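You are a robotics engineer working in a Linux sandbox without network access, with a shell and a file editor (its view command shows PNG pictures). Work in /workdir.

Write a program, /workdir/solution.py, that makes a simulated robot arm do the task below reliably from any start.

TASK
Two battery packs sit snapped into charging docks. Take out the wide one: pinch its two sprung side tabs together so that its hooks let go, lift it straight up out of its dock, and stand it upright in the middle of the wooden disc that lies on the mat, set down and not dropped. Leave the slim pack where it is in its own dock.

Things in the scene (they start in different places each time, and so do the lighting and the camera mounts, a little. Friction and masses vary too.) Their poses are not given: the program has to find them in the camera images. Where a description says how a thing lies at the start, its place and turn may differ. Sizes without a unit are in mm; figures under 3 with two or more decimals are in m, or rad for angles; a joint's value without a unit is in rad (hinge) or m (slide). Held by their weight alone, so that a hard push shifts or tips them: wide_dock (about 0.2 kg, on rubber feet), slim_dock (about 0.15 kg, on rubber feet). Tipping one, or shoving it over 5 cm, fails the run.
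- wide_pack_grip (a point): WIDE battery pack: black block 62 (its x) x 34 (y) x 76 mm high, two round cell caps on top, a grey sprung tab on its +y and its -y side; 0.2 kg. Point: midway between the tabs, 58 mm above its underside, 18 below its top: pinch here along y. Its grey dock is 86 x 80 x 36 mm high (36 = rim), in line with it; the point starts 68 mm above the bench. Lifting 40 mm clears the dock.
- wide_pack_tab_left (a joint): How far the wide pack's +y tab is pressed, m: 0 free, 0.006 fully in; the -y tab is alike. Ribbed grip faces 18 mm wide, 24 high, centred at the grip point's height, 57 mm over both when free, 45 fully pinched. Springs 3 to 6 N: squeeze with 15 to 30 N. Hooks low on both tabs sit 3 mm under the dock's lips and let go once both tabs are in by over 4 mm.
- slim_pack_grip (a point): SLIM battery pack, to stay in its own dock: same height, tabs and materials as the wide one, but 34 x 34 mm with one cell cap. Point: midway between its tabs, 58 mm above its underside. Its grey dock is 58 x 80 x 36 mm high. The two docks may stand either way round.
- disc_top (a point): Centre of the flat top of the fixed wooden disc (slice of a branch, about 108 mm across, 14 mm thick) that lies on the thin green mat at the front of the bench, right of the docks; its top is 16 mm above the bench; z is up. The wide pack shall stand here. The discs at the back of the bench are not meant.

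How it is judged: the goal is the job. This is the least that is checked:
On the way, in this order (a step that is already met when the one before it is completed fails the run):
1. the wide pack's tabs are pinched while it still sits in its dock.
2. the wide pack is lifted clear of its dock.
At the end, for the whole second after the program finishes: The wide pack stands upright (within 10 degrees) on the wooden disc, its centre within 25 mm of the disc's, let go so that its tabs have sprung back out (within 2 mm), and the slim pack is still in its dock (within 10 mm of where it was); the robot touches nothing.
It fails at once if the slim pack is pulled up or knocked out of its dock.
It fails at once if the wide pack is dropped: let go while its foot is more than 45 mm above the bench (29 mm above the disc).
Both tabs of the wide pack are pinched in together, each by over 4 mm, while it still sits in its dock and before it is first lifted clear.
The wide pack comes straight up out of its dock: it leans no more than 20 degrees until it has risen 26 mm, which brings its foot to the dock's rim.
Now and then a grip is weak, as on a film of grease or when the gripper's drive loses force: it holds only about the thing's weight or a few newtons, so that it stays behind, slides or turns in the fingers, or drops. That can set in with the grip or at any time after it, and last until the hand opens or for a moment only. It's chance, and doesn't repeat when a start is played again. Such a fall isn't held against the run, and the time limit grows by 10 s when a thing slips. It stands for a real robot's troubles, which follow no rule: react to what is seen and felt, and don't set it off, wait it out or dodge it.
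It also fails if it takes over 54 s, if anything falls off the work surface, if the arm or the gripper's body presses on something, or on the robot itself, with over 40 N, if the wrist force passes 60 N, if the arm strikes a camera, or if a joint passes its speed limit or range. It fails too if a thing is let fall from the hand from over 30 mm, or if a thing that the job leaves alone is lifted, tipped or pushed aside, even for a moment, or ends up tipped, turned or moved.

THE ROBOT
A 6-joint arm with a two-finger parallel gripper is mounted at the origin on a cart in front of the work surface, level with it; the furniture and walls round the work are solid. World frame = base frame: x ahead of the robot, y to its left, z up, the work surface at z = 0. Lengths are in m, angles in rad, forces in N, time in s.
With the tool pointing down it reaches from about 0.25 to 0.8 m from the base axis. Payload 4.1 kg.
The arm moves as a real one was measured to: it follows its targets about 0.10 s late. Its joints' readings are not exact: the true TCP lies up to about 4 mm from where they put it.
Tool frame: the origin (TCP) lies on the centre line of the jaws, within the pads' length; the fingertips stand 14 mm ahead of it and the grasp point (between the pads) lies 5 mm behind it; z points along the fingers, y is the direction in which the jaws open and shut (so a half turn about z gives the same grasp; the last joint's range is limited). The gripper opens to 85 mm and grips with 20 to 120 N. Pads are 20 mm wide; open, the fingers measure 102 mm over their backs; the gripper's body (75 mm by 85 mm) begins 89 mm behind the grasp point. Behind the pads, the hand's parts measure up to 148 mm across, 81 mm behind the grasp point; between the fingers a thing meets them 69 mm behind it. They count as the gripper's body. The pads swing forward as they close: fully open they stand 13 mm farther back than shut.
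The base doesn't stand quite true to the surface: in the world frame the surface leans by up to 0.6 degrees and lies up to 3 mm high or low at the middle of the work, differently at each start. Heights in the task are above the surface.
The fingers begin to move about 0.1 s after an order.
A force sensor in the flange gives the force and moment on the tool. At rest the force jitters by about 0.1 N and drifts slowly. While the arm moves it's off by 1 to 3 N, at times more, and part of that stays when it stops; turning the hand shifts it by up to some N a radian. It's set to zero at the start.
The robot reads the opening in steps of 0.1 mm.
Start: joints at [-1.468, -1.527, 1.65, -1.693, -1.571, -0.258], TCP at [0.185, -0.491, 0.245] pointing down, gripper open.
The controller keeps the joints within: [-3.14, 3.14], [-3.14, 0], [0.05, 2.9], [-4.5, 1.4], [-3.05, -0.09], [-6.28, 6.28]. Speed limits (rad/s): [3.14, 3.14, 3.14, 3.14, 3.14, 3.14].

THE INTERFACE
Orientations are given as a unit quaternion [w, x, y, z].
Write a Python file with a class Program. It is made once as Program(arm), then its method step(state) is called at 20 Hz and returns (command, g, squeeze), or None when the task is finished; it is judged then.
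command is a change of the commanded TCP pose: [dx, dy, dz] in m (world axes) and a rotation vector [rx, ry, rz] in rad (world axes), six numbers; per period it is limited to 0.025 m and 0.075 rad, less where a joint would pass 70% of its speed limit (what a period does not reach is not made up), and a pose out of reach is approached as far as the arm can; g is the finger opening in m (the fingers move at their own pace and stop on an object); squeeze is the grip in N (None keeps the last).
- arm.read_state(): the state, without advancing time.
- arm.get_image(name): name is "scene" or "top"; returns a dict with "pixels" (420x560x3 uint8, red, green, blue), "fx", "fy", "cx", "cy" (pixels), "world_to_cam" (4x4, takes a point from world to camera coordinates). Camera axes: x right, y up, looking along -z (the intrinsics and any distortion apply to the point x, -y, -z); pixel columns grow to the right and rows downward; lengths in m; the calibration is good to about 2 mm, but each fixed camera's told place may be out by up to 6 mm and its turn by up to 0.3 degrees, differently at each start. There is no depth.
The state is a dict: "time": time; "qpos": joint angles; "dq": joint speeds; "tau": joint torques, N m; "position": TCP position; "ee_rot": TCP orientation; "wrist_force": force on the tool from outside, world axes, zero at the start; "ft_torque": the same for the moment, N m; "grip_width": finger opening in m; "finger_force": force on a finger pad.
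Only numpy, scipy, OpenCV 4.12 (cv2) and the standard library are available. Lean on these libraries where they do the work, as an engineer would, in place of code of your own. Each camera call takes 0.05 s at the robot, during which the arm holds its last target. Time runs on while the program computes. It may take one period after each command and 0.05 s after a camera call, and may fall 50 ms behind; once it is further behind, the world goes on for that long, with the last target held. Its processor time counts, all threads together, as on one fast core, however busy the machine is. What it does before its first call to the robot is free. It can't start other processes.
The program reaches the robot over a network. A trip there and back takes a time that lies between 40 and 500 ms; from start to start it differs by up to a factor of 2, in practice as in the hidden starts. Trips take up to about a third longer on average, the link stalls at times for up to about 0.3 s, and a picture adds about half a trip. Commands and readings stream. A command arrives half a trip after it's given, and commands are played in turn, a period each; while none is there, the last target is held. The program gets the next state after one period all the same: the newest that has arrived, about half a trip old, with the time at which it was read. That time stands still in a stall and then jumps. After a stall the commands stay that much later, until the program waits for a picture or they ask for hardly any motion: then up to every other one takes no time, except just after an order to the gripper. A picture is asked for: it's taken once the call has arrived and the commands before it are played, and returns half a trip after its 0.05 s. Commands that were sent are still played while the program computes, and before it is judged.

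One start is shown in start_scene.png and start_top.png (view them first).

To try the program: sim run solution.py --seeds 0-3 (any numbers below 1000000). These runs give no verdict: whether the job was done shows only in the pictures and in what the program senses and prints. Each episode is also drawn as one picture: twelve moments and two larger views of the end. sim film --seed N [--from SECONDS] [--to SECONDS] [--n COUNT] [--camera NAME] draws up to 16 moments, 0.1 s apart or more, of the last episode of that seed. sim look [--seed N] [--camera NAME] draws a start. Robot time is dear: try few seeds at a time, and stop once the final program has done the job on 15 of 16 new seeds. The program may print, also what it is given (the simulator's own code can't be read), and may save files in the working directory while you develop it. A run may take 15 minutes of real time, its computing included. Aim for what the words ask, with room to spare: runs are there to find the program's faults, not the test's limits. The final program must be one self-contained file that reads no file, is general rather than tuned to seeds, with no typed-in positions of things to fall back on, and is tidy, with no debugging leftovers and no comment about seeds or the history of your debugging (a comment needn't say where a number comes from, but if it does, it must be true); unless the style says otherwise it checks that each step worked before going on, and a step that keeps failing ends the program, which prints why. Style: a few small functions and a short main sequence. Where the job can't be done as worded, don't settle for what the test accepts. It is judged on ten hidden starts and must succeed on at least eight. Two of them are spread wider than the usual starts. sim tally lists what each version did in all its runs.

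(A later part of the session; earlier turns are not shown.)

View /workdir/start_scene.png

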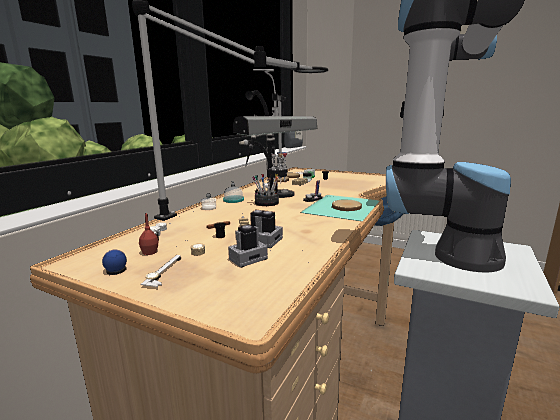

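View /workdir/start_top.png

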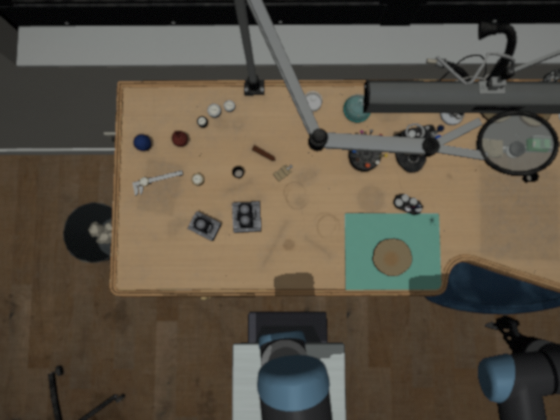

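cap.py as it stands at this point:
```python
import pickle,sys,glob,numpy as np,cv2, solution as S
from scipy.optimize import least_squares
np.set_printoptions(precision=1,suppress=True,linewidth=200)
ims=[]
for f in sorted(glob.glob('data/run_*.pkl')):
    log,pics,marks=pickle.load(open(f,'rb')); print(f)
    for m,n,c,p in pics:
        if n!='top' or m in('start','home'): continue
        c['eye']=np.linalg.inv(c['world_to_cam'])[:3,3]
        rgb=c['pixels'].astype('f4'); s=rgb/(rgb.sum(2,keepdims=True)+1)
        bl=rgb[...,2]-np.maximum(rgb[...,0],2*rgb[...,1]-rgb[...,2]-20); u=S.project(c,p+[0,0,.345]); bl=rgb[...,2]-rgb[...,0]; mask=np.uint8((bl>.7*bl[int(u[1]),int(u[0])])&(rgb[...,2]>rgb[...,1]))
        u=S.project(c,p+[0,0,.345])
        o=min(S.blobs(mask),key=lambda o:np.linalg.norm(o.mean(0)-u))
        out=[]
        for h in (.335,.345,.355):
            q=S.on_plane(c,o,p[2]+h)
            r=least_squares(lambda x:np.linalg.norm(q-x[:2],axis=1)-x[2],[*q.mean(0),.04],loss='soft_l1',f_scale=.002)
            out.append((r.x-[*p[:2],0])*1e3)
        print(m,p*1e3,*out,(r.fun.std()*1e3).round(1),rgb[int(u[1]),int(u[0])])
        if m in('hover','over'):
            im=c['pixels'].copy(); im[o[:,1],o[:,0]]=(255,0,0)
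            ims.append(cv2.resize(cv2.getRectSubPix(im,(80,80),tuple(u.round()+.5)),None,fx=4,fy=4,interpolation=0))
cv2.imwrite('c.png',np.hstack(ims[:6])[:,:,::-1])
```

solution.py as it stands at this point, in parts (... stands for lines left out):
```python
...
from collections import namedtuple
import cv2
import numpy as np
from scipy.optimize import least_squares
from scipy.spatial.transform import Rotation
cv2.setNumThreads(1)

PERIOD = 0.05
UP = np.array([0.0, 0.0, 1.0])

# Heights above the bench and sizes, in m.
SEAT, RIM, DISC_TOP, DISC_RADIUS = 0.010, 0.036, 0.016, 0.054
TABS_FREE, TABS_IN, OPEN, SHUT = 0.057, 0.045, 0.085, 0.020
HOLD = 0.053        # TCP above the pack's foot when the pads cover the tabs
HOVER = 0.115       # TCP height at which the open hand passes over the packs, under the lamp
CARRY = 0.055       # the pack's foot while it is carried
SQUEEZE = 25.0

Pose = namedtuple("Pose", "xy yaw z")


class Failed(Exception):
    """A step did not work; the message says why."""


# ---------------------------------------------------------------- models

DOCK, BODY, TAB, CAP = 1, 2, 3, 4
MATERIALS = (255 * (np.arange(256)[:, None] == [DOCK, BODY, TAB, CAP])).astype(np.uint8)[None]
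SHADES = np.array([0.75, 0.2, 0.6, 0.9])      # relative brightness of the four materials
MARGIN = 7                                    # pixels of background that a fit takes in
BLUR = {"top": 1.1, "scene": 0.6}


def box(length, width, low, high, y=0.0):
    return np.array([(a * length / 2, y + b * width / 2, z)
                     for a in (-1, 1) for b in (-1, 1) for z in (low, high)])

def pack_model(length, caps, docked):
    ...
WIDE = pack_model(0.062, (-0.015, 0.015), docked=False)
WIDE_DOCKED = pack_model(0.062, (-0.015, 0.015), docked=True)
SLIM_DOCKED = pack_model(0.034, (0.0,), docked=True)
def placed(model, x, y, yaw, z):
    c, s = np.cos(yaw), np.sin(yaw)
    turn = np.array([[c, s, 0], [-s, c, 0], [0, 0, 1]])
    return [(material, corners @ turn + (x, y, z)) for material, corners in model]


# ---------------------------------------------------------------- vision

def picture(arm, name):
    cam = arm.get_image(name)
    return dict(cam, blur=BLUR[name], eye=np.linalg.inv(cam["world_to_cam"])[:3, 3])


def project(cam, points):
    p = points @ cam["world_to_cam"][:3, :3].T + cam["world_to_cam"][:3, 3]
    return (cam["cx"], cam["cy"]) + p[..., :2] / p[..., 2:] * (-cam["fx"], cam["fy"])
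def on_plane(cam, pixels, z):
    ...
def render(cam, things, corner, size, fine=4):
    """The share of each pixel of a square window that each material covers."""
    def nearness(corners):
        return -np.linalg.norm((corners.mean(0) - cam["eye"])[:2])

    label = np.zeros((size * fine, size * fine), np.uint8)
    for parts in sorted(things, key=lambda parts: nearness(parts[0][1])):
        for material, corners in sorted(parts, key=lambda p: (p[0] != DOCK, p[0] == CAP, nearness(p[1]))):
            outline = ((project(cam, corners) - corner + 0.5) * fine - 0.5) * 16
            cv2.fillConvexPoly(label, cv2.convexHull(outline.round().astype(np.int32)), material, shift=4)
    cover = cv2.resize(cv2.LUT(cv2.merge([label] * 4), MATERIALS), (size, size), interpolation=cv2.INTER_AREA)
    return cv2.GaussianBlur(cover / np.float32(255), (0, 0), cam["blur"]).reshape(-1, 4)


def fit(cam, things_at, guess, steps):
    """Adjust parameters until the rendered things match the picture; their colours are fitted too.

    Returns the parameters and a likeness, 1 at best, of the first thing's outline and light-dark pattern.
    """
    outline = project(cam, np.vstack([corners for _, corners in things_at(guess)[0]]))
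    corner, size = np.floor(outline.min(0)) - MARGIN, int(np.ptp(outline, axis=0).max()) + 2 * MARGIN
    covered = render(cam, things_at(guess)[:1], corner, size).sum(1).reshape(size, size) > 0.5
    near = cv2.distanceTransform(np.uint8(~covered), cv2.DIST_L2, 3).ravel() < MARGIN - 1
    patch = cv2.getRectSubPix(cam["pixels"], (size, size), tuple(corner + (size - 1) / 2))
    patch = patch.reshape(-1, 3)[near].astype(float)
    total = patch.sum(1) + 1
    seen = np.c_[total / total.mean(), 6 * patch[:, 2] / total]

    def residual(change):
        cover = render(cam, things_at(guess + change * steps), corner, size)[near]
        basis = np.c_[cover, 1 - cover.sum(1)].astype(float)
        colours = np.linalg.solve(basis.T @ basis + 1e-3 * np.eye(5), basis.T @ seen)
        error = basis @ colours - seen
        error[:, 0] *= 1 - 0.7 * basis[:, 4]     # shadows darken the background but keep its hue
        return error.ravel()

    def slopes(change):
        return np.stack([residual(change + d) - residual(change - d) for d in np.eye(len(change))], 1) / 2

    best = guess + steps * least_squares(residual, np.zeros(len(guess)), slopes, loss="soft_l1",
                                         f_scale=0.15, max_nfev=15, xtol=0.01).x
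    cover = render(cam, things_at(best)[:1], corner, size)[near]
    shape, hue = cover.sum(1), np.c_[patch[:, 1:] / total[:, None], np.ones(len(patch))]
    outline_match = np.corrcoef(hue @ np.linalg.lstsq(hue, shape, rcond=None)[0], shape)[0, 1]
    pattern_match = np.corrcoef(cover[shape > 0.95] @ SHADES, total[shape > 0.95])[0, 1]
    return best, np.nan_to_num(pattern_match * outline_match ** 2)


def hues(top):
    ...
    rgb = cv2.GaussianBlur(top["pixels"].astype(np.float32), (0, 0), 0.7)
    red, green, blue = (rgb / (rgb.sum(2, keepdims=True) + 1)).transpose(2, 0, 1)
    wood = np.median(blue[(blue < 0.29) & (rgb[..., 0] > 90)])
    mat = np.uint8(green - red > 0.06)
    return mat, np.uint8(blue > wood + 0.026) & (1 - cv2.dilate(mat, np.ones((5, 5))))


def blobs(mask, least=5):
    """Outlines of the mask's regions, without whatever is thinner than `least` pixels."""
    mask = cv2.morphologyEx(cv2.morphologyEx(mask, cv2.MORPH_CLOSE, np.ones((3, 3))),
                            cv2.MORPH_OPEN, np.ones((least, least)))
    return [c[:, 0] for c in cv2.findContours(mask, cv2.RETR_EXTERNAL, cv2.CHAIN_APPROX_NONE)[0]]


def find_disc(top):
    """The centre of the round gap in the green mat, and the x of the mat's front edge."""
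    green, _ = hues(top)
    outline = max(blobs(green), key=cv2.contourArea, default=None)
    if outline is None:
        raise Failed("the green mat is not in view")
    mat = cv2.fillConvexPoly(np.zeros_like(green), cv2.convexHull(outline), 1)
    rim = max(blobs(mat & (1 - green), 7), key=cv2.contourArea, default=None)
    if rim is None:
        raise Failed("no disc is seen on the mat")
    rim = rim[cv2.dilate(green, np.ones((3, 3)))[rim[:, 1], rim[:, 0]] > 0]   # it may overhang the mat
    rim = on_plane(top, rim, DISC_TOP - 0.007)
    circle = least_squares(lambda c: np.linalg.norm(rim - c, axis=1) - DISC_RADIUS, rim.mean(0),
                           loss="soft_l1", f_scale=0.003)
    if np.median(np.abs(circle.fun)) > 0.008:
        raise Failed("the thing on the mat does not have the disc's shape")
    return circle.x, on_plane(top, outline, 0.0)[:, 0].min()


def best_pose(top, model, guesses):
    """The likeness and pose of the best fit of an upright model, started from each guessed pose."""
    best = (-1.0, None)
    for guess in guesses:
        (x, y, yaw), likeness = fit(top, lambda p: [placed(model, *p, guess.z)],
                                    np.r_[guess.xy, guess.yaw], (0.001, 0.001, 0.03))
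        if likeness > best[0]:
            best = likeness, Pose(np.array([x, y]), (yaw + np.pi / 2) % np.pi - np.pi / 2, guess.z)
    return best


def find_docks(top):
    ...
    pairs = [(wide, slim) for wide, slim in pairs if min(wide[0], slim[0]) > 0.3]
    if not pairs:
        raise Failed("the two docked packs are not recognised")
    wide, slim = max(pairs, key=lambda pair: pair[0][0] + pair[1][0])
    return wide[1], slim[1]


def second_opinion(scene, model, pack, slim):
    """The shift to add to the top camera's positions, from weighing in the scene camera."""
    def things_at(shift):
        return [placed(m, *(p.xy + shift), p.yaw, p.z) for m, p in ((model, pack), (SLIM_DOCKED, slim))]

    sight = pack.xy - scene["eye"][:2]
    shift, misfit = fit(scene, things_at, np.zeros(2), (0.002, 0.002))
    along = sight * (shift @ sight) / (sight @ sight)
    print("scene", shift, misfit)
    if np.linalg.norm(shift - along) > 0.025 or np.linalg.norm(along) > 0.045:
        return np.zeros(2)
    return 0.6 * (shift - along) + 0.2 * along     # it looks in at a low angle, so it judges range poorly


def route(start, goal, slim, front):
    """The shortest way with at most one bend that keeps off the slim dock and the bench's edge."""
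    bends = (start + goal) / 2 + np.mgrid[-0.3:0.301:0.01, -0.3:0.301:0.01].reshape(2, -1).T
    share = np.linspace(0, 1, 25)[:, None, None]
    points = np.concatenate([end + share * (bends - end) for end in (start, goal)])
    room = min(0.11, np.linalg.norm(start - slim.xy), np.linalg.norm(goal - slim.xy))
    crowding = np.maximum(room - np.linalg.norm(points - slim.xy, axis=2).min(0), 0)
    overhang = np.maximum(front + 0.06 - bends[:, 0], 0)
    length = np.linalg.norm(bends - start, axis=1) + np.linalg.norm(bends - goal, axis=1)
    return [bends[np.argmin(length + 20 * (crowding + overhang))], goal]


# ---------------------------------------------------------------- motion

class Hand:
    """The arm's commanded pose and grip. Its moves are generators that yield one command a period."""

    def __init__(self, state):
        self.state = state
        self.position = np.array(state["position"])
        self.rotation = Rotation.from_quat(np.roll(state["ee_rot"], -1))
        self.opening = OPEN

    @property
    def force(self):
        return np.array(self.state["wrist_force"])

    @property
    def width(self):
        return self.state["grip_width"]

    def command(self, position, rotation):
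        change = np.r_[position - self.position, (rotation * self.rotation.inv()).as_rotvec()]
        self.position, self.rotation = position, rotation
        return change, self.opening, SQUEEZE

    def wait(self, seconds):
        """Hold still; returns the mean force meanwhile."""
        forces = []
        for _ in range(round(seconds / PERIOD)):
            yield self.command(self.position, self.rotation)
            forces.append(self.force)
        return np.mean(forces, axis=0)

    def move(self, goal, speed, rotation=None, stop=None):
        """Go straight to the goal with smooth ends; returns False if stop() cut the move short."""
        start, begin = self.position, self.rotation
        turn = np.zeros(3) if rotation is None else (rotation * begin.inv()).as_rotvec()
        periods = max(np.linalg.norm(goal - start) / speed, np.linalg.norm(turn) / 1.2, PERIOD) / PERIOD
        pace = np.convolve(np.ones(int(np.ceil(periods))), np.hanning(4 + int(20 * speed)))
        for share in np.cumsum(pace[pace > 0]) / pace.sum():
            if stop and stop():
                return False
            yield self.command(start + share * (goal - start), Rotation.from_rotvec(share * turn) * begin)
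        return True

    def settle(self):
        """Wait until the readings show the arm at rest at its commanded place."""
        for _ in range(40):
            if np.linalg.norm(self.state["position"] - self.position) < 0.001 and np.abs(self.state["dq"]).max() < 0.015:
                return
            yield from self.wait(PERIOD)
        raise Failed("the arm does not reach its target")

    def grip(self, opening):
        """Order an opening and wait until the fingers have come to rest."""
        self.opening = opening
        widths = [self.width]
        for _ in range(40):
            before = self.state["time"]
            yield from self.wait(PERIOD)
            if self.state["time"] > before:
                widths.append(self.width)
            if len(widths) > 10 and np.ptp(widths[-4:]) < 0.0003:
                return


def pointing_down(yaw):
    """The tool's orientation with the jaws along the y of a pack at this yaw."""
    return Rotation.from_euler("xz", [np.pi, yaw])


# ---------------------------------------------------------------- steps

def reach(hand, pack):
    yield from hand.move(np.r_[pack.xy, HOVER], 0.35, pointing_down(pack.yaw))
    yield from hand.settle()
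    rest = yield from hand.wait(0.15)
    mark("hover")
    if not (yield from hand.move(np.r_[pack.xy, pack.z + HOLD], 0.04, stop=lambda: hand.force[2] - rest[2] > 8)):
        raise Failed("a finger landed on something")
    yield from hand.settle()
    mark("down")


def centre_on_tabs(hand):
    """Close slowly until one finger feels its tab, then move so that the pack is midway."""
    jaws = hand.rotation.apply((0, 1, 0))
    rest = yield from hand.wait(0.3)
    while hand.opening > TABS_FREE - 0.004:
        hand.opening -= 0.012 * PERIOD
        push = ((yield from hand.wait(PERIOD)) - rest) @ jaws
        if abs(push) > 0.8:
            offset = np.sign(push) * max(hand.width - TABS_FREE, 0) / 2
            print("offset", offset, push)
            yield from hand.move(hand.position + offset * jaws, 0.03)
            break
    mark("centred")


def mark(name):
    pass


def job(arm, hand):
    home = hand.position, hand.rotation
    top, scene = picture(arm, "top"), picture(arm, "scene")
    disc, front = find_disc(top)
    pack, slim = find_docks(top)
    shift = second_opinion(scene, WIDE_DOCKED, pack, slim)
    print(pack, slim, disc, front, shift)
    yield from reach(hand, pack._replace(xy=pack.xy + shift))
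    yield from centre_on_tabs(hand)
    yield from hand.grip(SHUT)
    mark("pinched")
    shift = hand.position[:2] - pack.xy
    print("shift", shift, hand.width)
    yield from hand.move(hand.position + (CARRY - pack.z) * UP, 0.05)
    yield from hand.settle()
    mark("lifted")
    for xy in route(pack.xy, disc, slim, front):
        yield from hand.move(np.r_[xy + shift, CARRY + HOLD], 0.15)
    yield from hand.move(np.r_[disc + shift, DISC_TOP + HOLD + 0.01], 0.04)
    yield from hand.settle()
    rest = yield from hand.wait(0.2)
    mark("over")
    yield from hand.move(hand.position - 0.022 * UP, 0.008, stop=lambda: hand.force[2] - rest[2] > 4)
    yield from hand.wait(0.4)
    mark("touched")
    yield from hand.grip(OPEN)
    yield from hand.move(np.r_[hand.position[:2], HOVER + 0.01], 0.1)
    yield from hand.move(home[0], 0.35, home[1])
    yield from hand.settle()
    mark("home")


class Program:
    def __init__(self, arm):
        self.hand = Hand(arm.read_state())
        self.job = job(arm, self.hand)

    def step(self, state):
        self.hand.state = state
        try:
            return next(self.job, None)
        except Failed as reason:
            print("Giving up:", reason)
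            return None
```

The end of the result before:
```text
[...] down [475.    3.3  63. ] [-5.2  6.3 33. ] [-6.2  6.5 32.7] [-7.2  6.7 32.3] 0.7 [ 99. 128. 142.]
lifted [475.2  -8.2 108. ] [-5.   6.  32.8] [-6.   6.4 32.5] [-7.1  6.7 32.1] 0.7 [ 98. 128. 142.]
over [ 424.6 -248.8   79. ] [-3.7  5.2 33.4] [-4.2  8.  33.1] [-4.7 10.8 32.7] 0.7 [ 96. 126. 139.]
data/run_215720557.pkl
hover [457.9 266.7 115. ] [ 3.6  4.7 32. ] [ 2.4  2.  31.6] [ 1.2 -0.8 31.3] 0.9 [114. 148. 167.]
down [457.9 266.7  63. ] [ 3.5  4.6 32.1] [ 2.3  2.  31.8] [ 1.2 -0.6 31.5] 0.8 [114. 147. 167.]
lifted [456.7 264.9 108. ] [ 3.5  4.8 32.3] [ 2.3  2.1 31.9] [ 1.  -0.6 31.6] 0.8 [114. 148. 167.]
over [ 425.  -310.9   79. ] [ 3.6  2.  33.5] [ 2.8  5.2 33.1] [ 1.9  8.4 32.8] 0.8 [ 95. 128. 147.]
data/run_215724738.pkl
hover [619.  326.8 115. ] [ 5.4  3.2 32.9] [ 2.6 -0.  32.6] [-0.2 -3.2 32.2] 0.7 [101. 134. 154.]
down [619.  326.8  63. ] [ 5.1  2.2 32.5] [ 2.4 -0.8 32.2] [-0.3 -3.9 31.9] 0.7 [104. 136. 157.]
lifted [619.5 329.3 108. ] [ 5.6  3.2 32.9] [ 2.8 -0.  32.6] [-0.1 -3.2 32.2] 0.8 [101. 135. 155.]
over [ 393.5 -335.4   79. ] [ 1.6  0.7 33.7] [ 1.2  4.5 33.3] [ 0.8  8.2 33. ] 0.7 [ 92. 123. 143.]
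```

```bash
cd /workdir; python3 - <<'E'
s=open('solution.py').read()
a=s.index('def second_opinion'); b=s.index('def route(')
s=s[:a]+'''def find_again(top, first, dock, disc):
    """The wide pack's pose once the hand has been at it: still docked, or standing where the hue has changed."""
    found = [best_pose(top, WIDE_DOCKED, [dock])]
    change = np.linalg.norm(hue(top) - hue(first), axis=2)
    for outline in blobs(np.uint8(change > 0.03)):
        centre, sides, angle = cv2.minAreaRect(on_plane(top, outline, 0.05).astype(np.float32))
        if 0.25 < np.hypot(*centre) < 0.8 and 0.03 < min(sides) and max(sides) < 0.13:
            z = DISC_TOP if np.linalg.norm(centre - disc) < DISC_RADIUS else 0.0
            found.append(best_pose(top, WIDE, [Pose(centre, yaw, z) for yaw in np.arange(6) * np.pi / 6]))
    print([(round(l, 2), p) for l, p in found])
    likeness, pose = max(found, key=lambda f: f[0])
    if likeness < 0.45:
        raise Failed("the wide pack is not seen upright anywhere")
    return pose


def camera_error(top, tcp):
    """How far from its true place the camera puts things, from the blue cap straight above the TCP."""
    centre = tcp + CAP_HEIGHT * UP
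    pixel = project(top, centre)
    red, green, blue = top["pixels"].astype(float).transpose(2, 0, 1)
    level = (blue - red)[int(pixel[1]), int(pixel[0])]
    for outline in blobs(np.uint8((blue - red > max(0.7 * level, 10)) & (blue > green))):
        if cv2.pointPolygonTest(outline, tuple(pixel), False) > 0:
            seen, misfit = fit_circle(on_plane(top, outline, centre[2]), CAP_RADIUS)
            if misfit < 0.003 and np.linalg.norm(seen - centre[:2]) < 0.02:
                return 1.2 * (seen - centre[:2])     # an error of tilt grows on the way down to the bench
    print("The wrist's cap is not seen; trusting the camera as it is.")
    return np.zeros(2)


'''+s[b:]
a=s.index('def hues('); b=s.index('def blobs(')
s=s[:a]+'''def hue(top):
    """Each colour's share of a pixel's brightness, which shadows leave alone."""
    rgb = cv2.GaussianBlur(top["pixels"].astype(np.float32), (0, 0), 0.7)
    return rgb / (rgb.sum(2, keepdims=True) + 1)


def green_and_grey(top):
    """Masks of the green things and of those that are greyer than the bench's wood."""
    red, green, blue = hue(top).transpose(2, 0, 1)
    wood = np.median(blue[(blue < 0.29) & (top["pixels"][..., 0] > 90)])
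    mat = np.uint8(green - red > 0.06)
    return mat, np.uint8(blue > wood + 0.026) & (1 - cv2.dilate(mat, np.ones((5, 5))))


def fit_circle(points, radius):
    """The centre of the circle through the points, and their median distance from it."""
    best = least_squares(lambda c: np.linalg.norm(points - c, axis=1) - radius, points.mean(0),
                         loss="soft_l1", f_scale=0.002)
    return best.x, np.median(np.abs(best.fun))


'''+s[b:]
s=s.replace("hues(top)","green_and_grey(top)")
a=s.index('    rim = on_plane(top, rim, DISC_TOP'); b=s.index('def best_pose(')
s=s[:a]+'''    centre, misfit = fit_circle(on_plane(top, rim, DISC_TOP - 0.007), DISC_RADIUS)
    if misfit > 0.008:
        raise Failed("the thing on the mat does not have the disc's shape")
    return centre, on_plane(top, outline, 0.0)[:, 0].min()


'''+s[b:]
a=s.index('# ---------------------------------------------------------------- motion')
s=s[:a]+'''# ---------------------------------------------------------------- motion

class Hand:
    """The arm's commanded pose and grip. Its moves are generators that yield one command a period."""

    def __init__(self, state):
        self.state = state
        self.position = np.array(state["position"])
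        self.rotation = Rotation.from_quat(np.roll(state["ee_rot"], -1))
        self.opening = OPEN

    @property
    def wrench(self):
        return np.r_[self.state["wrist_force"], self.state["ft_torque"]]

    @property
    def width(self):
        return self.state["grip_width"]

    @property
    def lag(self):
        """How far the newest reading is from the commanded position."""
        return np.linalg.norm(self.state["position"] - self.position)

    def command(self, position, rotation):
        change = np.r_[position - self.position, (rotation * self.rotation.inv()).as_rotvec()]
        self.position, self.rotation = position, rotation
        return change, self.opening, SQUEEZE

    def wait(self, seconds):
        """Hold still; returns the mean wrench meanwhile."""
        wrenches = []
        for _ in range(round(seconds / PERIOD)):
            yield self.command(self.position, self.rotation)
            wrenches.append(self.wrench)
        return np.mean(wrenches, axis=0)

    def move(self, goal, speed, rotation=None, stop=None):
        """Go straight to the goal with smooth ends; returns False if stop() cut the move short."""
        start, begin = self.position, self.rotation
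        turn = np.zeros(3) if rotation is None else (rotation * begin.inv()).as_rotvec()
        seconds = max(np.linalg.norm(goal - start) / speed, np.linalg.norm(turn) / 1.2, PERIOD)
        pace = np.convolve(np.ones(int(np.ceil(seconds / PERIOD))), np.hanning(4 + int(20 * speed)))
        for share in np.cumsum(pace[pace > 0]) / pace.sum():
            if stop and stop():
                return False
            yield self.command(start + share * (goal - start), Rotation.from_rotvec(share * turn) * begin)
        return True

    def settle(self):
        """Wait until the readings show the arm at rest at its commanded place."""
        for _ in range(40):
            if self.lag < 0.0015 and np.abs(self.state["dq"]).max() < 0.015:
                return
            yield from self.wait(PERIOD)
        raise Failed("the arm does not reach its target")

    def lower(self, floor, stop=None):
        """Creep down to the height `floor`; returns True if something firm is met on the way."""
        rest = yield from self.wait(0.2)
        for _ in range(240):
            if self.wrench[2] - rest[2] > CONTACT:
                if (yield from self.wait(0.3))[2] - rest[2] > CONTACT:
                    return True
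            elif self.position[2] <= floor or (stop and stop()):
                return False
            # Staying close to the last reading bounds the force however late the link is.
            yield self.command(self.position - (self.lag < 0.0018) * CREEP * PERIOD * UP, self.rotation)
        raise Failed("the arm does not follow downwards")

    def grip(self, opening):
        """Order an opening and wait until the fingers have come to rest."""
        self.opening = opening
        widths = {}
        for _ in range(40):
            yield from self.wait(PERIOD)
            widths[self.state["time"]] = self.width
            if len(widths) > 8 and np.ptp(list(widths.values())[-4:]) < 0.0005:
                return


def pointing_down(yaw):
    """The tool's orientation with the jaws along the y of a pack at this yaw."""
    return Rotation.from_euler("xz", [np.pi, yaw])


# ---------------------------------------------------------------- steps

def reach(arm, hand, pack):
    """Bring the open fingers down on either side of the tabs."""
    yield from hand.move(np.r_[pack.xy, HOVER], 0.35, pointing_down(pack.yaw))
    yield from hand.settle()
    mark("hover")
    xy = pack.xy - camera_error(picture(arm), hand.position)
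    print("error", (pack.xy - xy).round(4))
    yield from hand.move(np.r_[xy, HOVER], 0.05)
    yield from hand.move(np.r_[xy, pack.z + 0.082], 0.05)
    yield from hand.settle()
    if (yield from hand.lower(pack.z + HOLD)):
        raise Retry("a finger landed on something")
    yield from hand.settle()


def centre_on_tabs(hand):
    """Close slowly until one finger feels its tab, then move so that the pack is midway."""
    jaws = hand.rotation.apply((0, 1, 0))
    axis = np.cross(jaws, UP)           # a push along the jaws has a moment about this at the flange
    rest = yield from hand.wait(0.25)
    while hand.opening > TABS_FREE - 0.004:
        hand.opening -= 0.015 * PERIOD * (hand.width - hand.opening < 0.005)
        moment = ((yield from hand.wait(PERIOD)) - rest)[3:] @ axis
        if abs(moment) > 0.1:
            offset = np.sign(moment) * max(hand.width - TABS_FREE, 0) / 2
            print("offset", round(offset, 4))
            yield from hand.move(hand.position + offset * jaws, 0.03)
            return


def pinch(hand):
    """Press both tabs in, taking a fresh grip if they do not give."""
    for _ in range(3):
        yield from hand.grip(SHUT)
        if hand.width < PINCHED[1]:
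            break
        print(f"The tabs are not in (opening {hand.width * 1000:.0f} mm); gripping afresh.")
        yield from hand.grip(TABS_FREE + 0.012)
    if not PINCHED[0] < hand.width < PINCHED[1]:
        raise Retry("the tabs are not pinched")


def carry(hand, pack, way):
    """Lift the pack straight up and take it along the way, low, so that a slip is only a short fall."""
    rest = yield from hand.wait(0.1)
    mark("pinched")

    def trouble():
        return not holding(hand) or np.linalg.norm((hand.wrench - rest)[:2]) > 12 or hand.wrench[2] - rest[2] < -45

    legs = [(np.r_[hand.position[:2], HOLD + (CLEAR if pack.z == SEAT else CARRY)], 0.05)]
    legs += [(np.r_[xy, HOLD + CARRY], 0.13) for xy in way]
    for goal, speed in legs:
        if not (yield from hand.move(goal, speed, stop=trouble)):
            print("The pack has slipped or met something; letting it down here.")
            break
        yield from hand.settle()
        mark("leg")


def holding(hand):
    return hand.width > PINCHED[0]


def set_down(hand):
    """Lower whatever is held until it bears on what is under it."""
    def empty():
        return hand.width < SHUT + 0.004

    touched = yield from hand.lower(HOLD - 0.015, stop=empty)
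    print("touched", touched, hand.position.round(4), hand.width)
    mark("touched")


def withdraw(hand, home):
    """Open, rise clear of the packs and leave the camera's view of the bench."""
    yield from hand.grip(OPEN)
    yield from hand.move(np.r_[hand.position[:2], max(HOVER, min(hand.position[2] + 0.04, 0.13))], 0.1)
    yield from hand.move(home[0], 0.35, home[1])
    yield from hand.settle()
    mark("home")


def mark(name):
    pass


def job(arm, hand):
    home = hand.position, hand.rotation
    first = picture(arm)
    disc, front = find_disc(first)
    dock, slim = find_docks(first)
    pack = dock
    for _ in range(ATTEMPTS):
        try:
            yield from reach(arm, hand, pack)
            yield from centre_on_tabs(hand)
            yield from pinch(hand)
            shift = hand.position[:2] - pack.xy       # from the camera's coordinates to the arm's
            yield from carry(hand, pack, route(pack.xy, disc, slim, front) + shift)
            yield from set_down(hand)
        except Retry as reason:
            print("Starting over:", reason)
        yield from withdraw(hand, home)
        pack = find_again(picture(arm), first, dock, disc)
        miss = np.linalg.norm(pack.xy - disc)
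        if miss < 0.018:
            print(f"The wide pack stands on the disc, {miss * 1000:.0f} mm from its centre.")
            return
    raise Failed(f"the wide pack is not on the disc after {ATTEMPTS} attempts")


class Program:
    def __init__(self, arm):
        self.hand = Hand(arm.read_state())
        self.job = job(arm, self.hand)

    def step(self, state):
        self.hand.state = state
        try:
            return next(self.job, None)
        except Failed as reason:
            print("Giving up:", reason)
            return None
'''
s=s.replace('''TABS_FREE, TABS_IN, OPEN, SHUT = 0.057, 0.045, 0.085, 0.020
''','''CAP_HEIGHT, CAP_RADIUS = 0.340, 0.0325     # the flat of the wrist's blue cap, above the TCP
OPEN, SHUT = 0.085, 0.020
TABS_FREE = 0.056
PINCHED = 0.035, 0.044                     # the opening reads about 40 mm with both tabs fully in
''').replace('''HOVER = 0.115 ''','''HOVER = 0.110 ''').replace('''CARRY = 0.055       # the pack's foot while it is carried
SQUEEZE = 25.0
''','''CLEAR = 0.066       # the foot on leaving the dock: over the rim even if the pack has slid in the fingers
CARRY = 0.048       # the foot on the way to the disc

SQUEEZE = 25.0      # N
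CONTACT = 5.0       # N, well over the force sensor's error
CREEP = 0.010       # m/s
ATTEMPTS = 4
''').replace('''

# ---------------------------------------------------------------- models''','''

class Retry(Exception):
    """An attempt went wrong in a way that a new look and a new grasp may mend."""


# ---------------------------------------------------------------- models''')
s=s.replace('''BLUR = {"top": 1.1, "scene": 0.6}''','''BLUR = 1.1                                    # pixels''').replace('cam["blur"]','BLUR').replace('''def picture(arm, name):
    cam = arm.get_image(name)
    return dict(cam, blur=BLUR[name], eye''','''def picture(arm):
    cam = arm.get_image("top")
    return dict(cam, eye''').replace("return [bends[np.argmin(length + 20 * (crowding + overhang))], goal]","return np.array([bends[np.argmin(length + 20 * (crowding + overhang))], goal])")
s=s.replace("shape, hue = ","shape, hues = ").replace("hue @ np.linalg.lstsq(hue,","hues @ np.linalg.lstsq(hues,")
open('solution.py','w').write(s)
E
cat > t5.py <<'E'
import pickle,sys,glob,numpy as np,cv2, solution as S,time
class A:
    def __init__(s,d): s.d=d
    def get_image(s,n): return s.d
for f in sys.argv[1:] or sorted(glob.glob('data/run_*.pkl')):
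    log,pics,marks=pickle.load(open(f,'rb')); print(f)
    T=[(m,S.picture(A(c)),p) for m,n,c,p in pics if n=='top']
    first=T[0][1]; disc,fr=S.find_disc(first); dock,slim=S.find_docks(first)
    for m,c,p in T:
        if m=='hover': print(S.camera_error(c,p))
        if m=='home':
            t=time.time()
            try: q=S.find_again(c,first,dock,disc); print((q.xy-disc).round(4),time.time()-t)
            except S.Failed as e: print(e)
E
python3 t5.py
```

```text
data/run_215716906.pkl
[-0.00633181  0.00741964]
[(np.float64(0.34), Pose(xy=array([0.47365839, 0.00166138]), yaw=np.float64(0.020603705938571526), z=0.01)), (np.float64(0.14), Pose(xy=array([ 0.12841361, -0.66483893]), yaw=np.float64(0.9776591871165357), z=0.0)), (np.float64(0.77), Pose(xy=array([ 0.42451095, -0.23719218]), yaw=np.float64(0.010376924675530752), z=0.016))]
[0.0016 0.0016] 0.7508447170257568
data/run_215720557.pkl
[0.00341627 0.00413171]
[(np.float64(-0.12), Pose(xy=array([0.46397402, 0.26850949]), yaw=np.float64(-0.5812407906333197), z=0.01)), (np.float64(0.12), Pose(xy=array([ 0.14948021, -0.65780707]), yaw=np.float64(0.7567594687359147), z=0.0)), (np.float64(0.79), Pose(xy=array([ 0.43161246, -0.30882502]), yaw=np.float64(-0.5997076206155489), z=0.016))]
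[0.0011 0.0016] 0.8374776840209961
data/run_215724738.pkl
[0.00480278 0.00187718]
[(np.float64(-0.07), Pose(xy=array([0.6227828, 0.3341988]), yaw=np.float64(-0.21677820726994668), z=0.01)), (np.float64(0.22), Pose(xy=array([ 0.13484573, -0.67120137]), yaw=np.float64(0.6638831451677794), z=0.0)), (np.float64(0.8), Pose(xy=array([ 0.39558445, -0.3322263 ]), yaw=np.float64(-0.21047279155931475), z=0.016))]
[-0.0007  0.0008] 0.8131794929504395
```

```bash
cd /workdir; python3 - <<'E'
s=open('solution.py').read()
s=s.replace("def find_again(top, first, dock, disc):","def find_again(top, first, dock, disc, front):").replace("if 0.25 < np.hypot(*centre) < 0.8 and 0.03 <","if centre[0] > front and np.hypot(*centre) < 0.8 and 0.03 <").replace("first, dock, disc)\n","first, dock, disc, front)\n")
s=s.replace("print([(round(l, 2), p) for l, p in found])","print([round(float(l), 2) for l, p in found])")
open('solution.py','w').write(s)
E
sed -i 's/dock,disc)/dock,disc,fr)/' t5.py
cat > mk.sh <<'E'
(cat solution.py; echo 'SNAP=("home",)'; cat devtail.py) > dev.py
E
sh mk.sh; sim run dev.py --seeds 3-8
```

```text
seed 3: ran (24.21 s, 0.29 s of it while the program computed)
  peaks (forces smoothed over 0.04 s; joint_speed as a share of its limit): {'wrist_N': 25.22, 'joint_speed': 0.31}
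  printed:
    error [-0.0021 -0.0037]
    offset 0.0
    touched True [ 0.4113 -0.2797  0.067 ] 0.039125
    [0.34, 0.8]
    The wide pack stands on the disc, 3 mm from its centre.
    data/run_216007438.pkl [('hover', 2.7), ('pinched', 10.1), ('leg', 11.6), ('leg', 13.6), ('leg', 15.5), ('touched', 19.4), ('home', 22.2)]
seed 4: ran (24.52 s, 0.23 s of it while the program computed)
  peaks (forces smoothed over 0.04 s; joint_speed as a share of its limit): {'wrist_N': 27.92, 'joint_speed': 0.3}
  printed:
    error [-0.0079  0.0007]
    offset 0.0022
    touched True [ 0.4051 -0.2423  0.0695] 0.039375
    [0.22, 0.77]
    The wide pack stands on the disc, 3 mm from its centre.
    data/run_216014507.pkl [('hover', 2.9), ('pinched', 10.2), ('leg', 11.7), ('leg', 13.1), ('leg', 16.1), ('touched', 19.7), ('home', 22.6)]
seed 5: ran (25.04 s, 0.39 s of it while the program computed)
  peaks (forces smoothed over 0.04 s; joint_speed as a share of its limit): {'wrist_N': 23.18, 'joint_speed': 0.28}
  printed:
    error [-0.0031 -0.0012]
    offset 0.0018
    touched True [ 0.4222 -0.3445  0.0645] 0.039375
    [0.13, 0.68]
    The wide pack stands on the disc, 5 mm from its centre.
    data/run_216010911.pkl [('hover', 3.0), ('pinched', 10.1), ('leg', 11.5), ('leg', 13.8), ('leg', 16.1), ('touched', 20.3), ('home', 23.1)]
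seed 6: ran (25.72 s, 0.43 s of it while the program computed)
  peaks (forces smoothed over 0.04 s; joint_speed as a share of its limit): {'wrist_N': 21.82, 'joint_speed': 0.32}
  printed:
    error [-0.0028 -0.001 ]
    offset 0.0007
    touched True [ 0.4141 -0.2733  0.068 ] 0.0395
    [0.08, 0.6]
    The wide pack stands on the disc, 4 mm from its centre.
    data/run_216014592.pkl [('hover', 3.3), ('pinched', 10.5), ('leg', 11.9), ('leg', 13.9), ('leg', 16.8), ('touched', 20.9), ('home', 23.8)]
seed 7: ran (24.75 s, 0.37 s of it while the program computed)
  peaks (forces smoothed over 0.04 s; joint_speed as a share of its limit): {'wrist_N': 23.49, 'joint_speed': 0.31}
  printed:
    error [-0.0029 -0.0003]
    offset 0.0016
    touched True [ 0.4266 -0.2613  0.065 ] 0.039375
    [0.31, 0.68]
    The wide pack stands on the disc, 4 mm from its centre.
    data/run_216038037.pkl [('hover', 2.9), ('pinched', 10.0), ('leg', 11.7), ('leg', 13.8), ('leg', 15.8), ('touched', 19.9), ('home', 22.9)]
seed 8: ran (26.75 s, 0.3 s of it while the program computed)
  peaks (forces smoothed over 0.04 s; joint_speed as a share of its limit): {'wrist_N': 23.07, 'joint_speed': 0.34}
  printed:
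    error [-0.0018 -0.0018]
    offset 0.0008
    touched True [ 0.4306 -0.3415  0.069 ] 0.039375
    [0.1, 0.73]
    The wide pack stands on the disc, 3 mm from its centre.
    data/run_216042646.pkl [('hover', 3.5), ('pinched', 10.7), ('leg', 12.2), ('leg', 14.5), ('leg', 17.9), ('touched', 21.6), ('home', 24.8)]
seed 3 drawn, picture: /workdir/pics/film_11_3.png
seed 4 drawn, picture: /workdir/pics/film_11_4.png
seed 5 drawn, picture: /workdir/pics/film_11_5.png
seed 6 drawn, picture: /workdir/pics/film_11_6.png
seed 7 drawn, picture: /workdir/pics/film_11_7.png
seed 8 drawn, picture: /workdir/pics/film_11_8.png
6 run
```

```bash
cd /workdir; python3 - <<'E'
import pickle,glob,numpy as np
for f in sorted(glob.glob('data/run_*.pkl')):
    log,pics,marks=pickle.load(open(f,'rb')); m=dict(marks)
    w=[(s['grip_width']*1e3,s['finger_force']) for s,p,g in log if m['pinched']<s['time']<m['touched']]
    t=np.diff([s['time'] for s,p,g in log])
    print(f,np.min(w,0).round(1),np.max(w,0).round(1),(t==0).sum())
E
cat > inj.sh <<'E'
# usage: inj.sh name delay duration seed
(cat dev.py; cat <<F

_Q = Program
class Program(_Q):
    def step(s, st):
        r=_Q.step(s,st)
        t0=[t for n,t in s.marks if n=='pinched']
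        if r is not None and t0 and $2<st['time']-t0[0]<$2+$3: r=(r[0],max(r[1],${5:-0.058}),r[2])
        return r
F
) > inj_$1.py; sim run inj_$1.py --seeds $4
E
sh inj.sh a 0.0 1.0 3 ; sh inj.sh b 3.0 0.4 4
```

```text
data/run_215716906.pkl [39.2 22.9] [40.5 28.4] 0
data/run_215720557.pkl [39.4 22.5] [40.6 29.5] 2
data/run_215724738.pkl [39.5 24.2] [40.2 28.5] 2
data/run_216007438.pkl [39.1 22.7] [40.5 30.5] 1
data/run_216010911.pkl [39.4 22.8] [40.5 29.9] 2
data/run_216014507.pkl [39.4 22.8] [40.6 31. ] 3
data/run_216014592.pkl [39.5 23. ] [40.5 29.8] 4
data/run_216038037.pkl [39.4 22.6] [40.6 30.1] 5
data/run_216042646.pkl [39.4 22.9] [40.5 29.9] 7
seed 3: ran (39.77 s, 0.28 s of it while the program computed)
  peaks (forces smoothed over 0.04 s; joint_speed as a share of its limit): {'wrist_N': 25.17, 'joint_speed': 0.31}
  printed:
    error [-0.0021 -0.0036]
    offset 0.0
    The pack has slipped or met something; letting it down here.
    touched False [0.4426 0.1112 0.119 ] 0.02
    [0.87]
    error [-0.0019 -0.0035]
    offset 0.0003
    touched True [ 0.4111 -0.2802  0.067 ] 0.03925
    [0.34, 0.78]
    The wide pack stands on the disc, 3 mm from its centre.
    data/run_216133417.pkl [('hover', 2.7), ('pinched', 10.1), ('leg', 11.6), ('touched', 11.8), ('home', 15.4), ('hover', 18.4), ('pinched', 25.7), ('leg', 27.1), ('leg', 29.1), ('leg', 31.0), ('touched', 34.9), ('home', 37.8)]
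seed 3 drawn, picture: /workdir/pics/film_12_3.png
1 run
seed 4: ran (42.08 s, 0.46 s of it while the program computed)
  peaks (forces smoothed over 0.04 s; joint_speed as a share of its limit): {'wrist_N': 28.79, 'joint_speed': 0.33}
  printed:
    error [-0.0077  0.0009]
    offset 0.0018
    The pack has slipped or met something; letting it down here.
    touched False [ 0.3861 -0.0086  0.101 ] 0.02
    [0.22, 0.88]
    error [-0.0073  0.003 ]
    offset 0.0014
    touched True [ 0.4048 -0.2439  0.069 ] 0.039375
    [0.23, 0.76]
    The wide pack stands on the disc, 2 mm from its centre.
    data/run_216187358.pkl [('hover', 3.0), ('pinched', 11.1), ('leg', 12.6), ('leg', 14.1), ('touched', 15.1), ('home', 18.6), ('hover', 21.6), ('pinched', 29.0), ('leg', 30.3), ('leg', 31.9), ('leg', 33.5), ('touched', 37.2), ('home', 40.2)]
seed 4 drawn, picture: /workdir/pics/film_13_4.png
1 run
```

```bash
cd /workdir; sim film --seed 4 --from 13.8 --to 15.6 --n 12; sh inj.sh c 1.75 0.4 5 & sh inj.sh d 2.1 0.4 6 & sh inj.sh e 1.1 0.3 7 & wait; sim tally
```

View /workdir/pics/film_13_4.png

```text
picture: /workdir/pics/part_0_4.png
seed 7: stopped at 12.58 s: the force at the wrist passed 60 N (12.58 s, 0.33 s of it while the program computed)
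  peaks (forces smoothed over 0.04 s; joint_speed as a share of its limit): {'wrist_N': 60.13, 'joint_speed': 0.31}
  printed:
    error [-0.0029 -0.0002]
    offset 0.0016
    The pack has slipped or met something; letting it down here.
seed 7 drawn, picture: /workdir/pics/film_16_7.png
1 run
seed 6: ran (42.0 s, 0.57 s of it while the program computed)
  peaks (forces smoothed over 0.04 s; joint_speed as a share of its limit): {'wrist_N': 27.89, 'joint_speed': 0.32}
  printed:
    error [-0.0025 -0.0011]
    offset 0.0
    The pack has slipped or met something; letting it down here.
    touched False [0.4341 0.0779 0.1041] 0.02
    [0.09, 0.77]
    error [-0.0029 -0.0008]
    offset 0.0006
    touched True [ 0.4142 -0.2735  0.068 ] 0.0395
    [0.09, 0.61]
    The wide pack stands on the disc, 3 mm from its centre.
    data/run_216259148.pkl [('hover', 3.3), ('pinched', 10.6), ('leg', 12.1), ('touched', 13.7), ('home', 17.4), ('hover', 20.8), ('pinched', 28.2), ('leg', 29.5), ('leg', 30.5), ('leg', 33.5), ('touched', 37.3), ('home', 40.1)]
seed 6 drawn, picture: /workdir/pics/film_14_6.png
1 run
seed 5: stopped at 54.00 s: out of time (54.0 s, 0.73 s of it while the program computed)
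  peaks (forces smoothed over 0.04 s; joint_speed as a share of its limit): {'wrist_N': 20.93, 'joint_speed': 0.28}
  printed:
    error [-0.0032 -0.0011]
    offset 0.0018
    The pack has slipped or met something; letting it down here.
    touched False [0.5104 0.0104 0.1098] 0.02
    [0.13, 0.51]
    error [-0.0039  0.0004]
    offset 0.0051
    The tabs are not in (opening 59 mm); gripping afresh.
    The tabs are not in (opening 59 mm); gripping afresh.
    The tabs are not in (opening 59 mm); gripping afresh.
    Starting over: the tabs are not pinched
    [0.13, 0.48]
    error [-0.0038  0.0005]
    offset 0.0055
    The tabs are not in (opening 59 mm); gripping afresh.
    The tabs are not in (opening 59 mm); gripping afresh.
    The tabs are not in (opening 59 mm); gripping afresh.
    Starting over: the tabs are not pinched
    [0.13, 0.49]
    error [-0.0038  0.0006]
seed 5 drawn, picture: /workdir/pics/film_15_5.png
1 run
version 1, probe.py: 2 runs, on seeds 0-1; peak wrist force 0 N, highest fall 0 mm, largest shift of a thing to be left alone 0 mm
version 2, dev.py: 3 runs, on seeds 0-2; peak wrist force 23 N, highest fall 0 mm, largest shift of a thing to be left alone 0 mm
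version 3, dev.py: 6 runs, on seeds 3-8; peak wrist force 28 N, highest fall 0 mm, largest shift of a thing to be left alone 0 mm
version 4, inj_a.py: 1 runs, on seeds 3; peak wrist force 25 N, highest fall 0 mm, largest shift of a thing to be left alone 0 mm
version 5, inj_b.py: 1 runs, on seeds 4; peak wrist force 29 N, highest fall 26 mm, largest shift of a thing to be left alone 0 mm
version 6, inj_e.py: 1 runs, on seeds 7; peak wrist force 60 N, highest fall 20 mm, largest shift of a thing to be left alone 48 mm
version 7, inj_d.py: 1 runs, on seeds 6; peak wrist force 28 N, highest fall 41 mm, largest shift of a thing to be left alone 0 mm
version 8, inj_c.py: 1 runs, on seeds 5; peak wrist force 21 N, highest fall 16 mm, largest shift of a thing to be left alone 2 mm
The program as it stands hasn't run.
```

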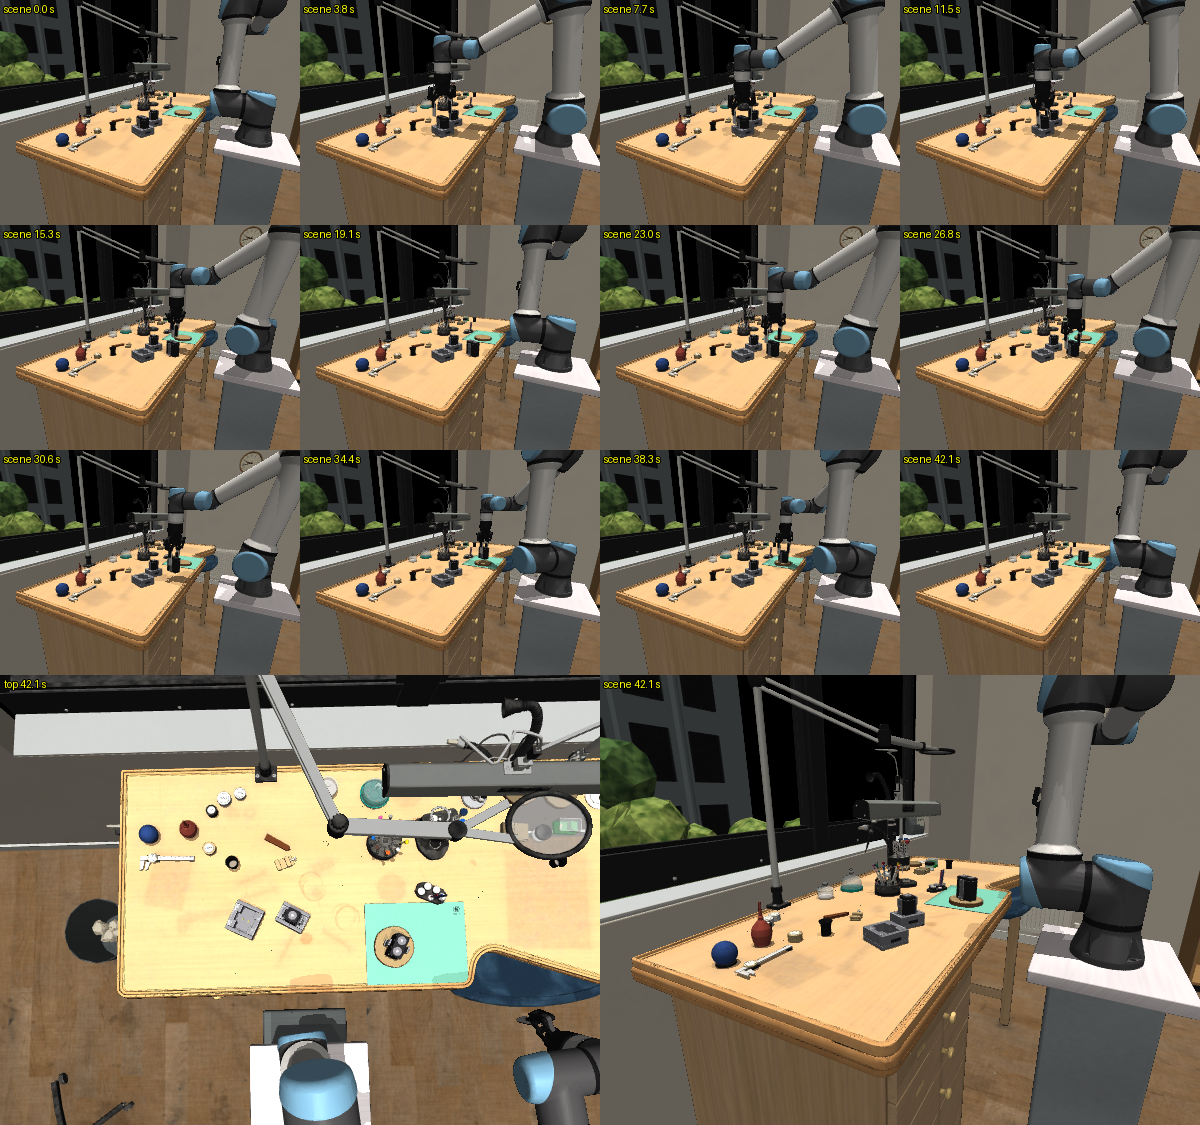

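```bash
cd /workdir; sim film --seed 7 --from 11.0 --to 12.58 --n 16; sim film --seed 5 --from 11.8 --to 13.3 --n 16; python3 -c "
import cv2,glob,numpy as np
fs=sorted(glob.glob('pics/part_*_7.png'))[-1:]+sorted(glob.glob('pics/part_*_5.png'))[-1:]
o=[]
for f in fs:
    im=cv2.imread(f);print(im.shape);h,w=im.shape[0]//4,im.shape[1]//4
    t=[cv2.resize(im[i*h:(i+1)*h,j*w:(j+1)*w][int(h*.36):int(h*.68),int(w*.38):int(w*.62)],(240,240),interpolation=cv2.INTER_CUBIC) for i in range(4) for j in range(4)]
    o+=[np.hstack(t[:8]),np.hstack(t[8:])]
cv2.imwrite('c.png',np.vstack(o))"
```

View /workdir/c.png

View /workdir/pics/film_15_5.png

```text
picture: /workdir/pics/part_1_7.png
picture: /workdir/pics/part_2_5.png
(900, 1200, 3)
(900, 1200, 3)
```

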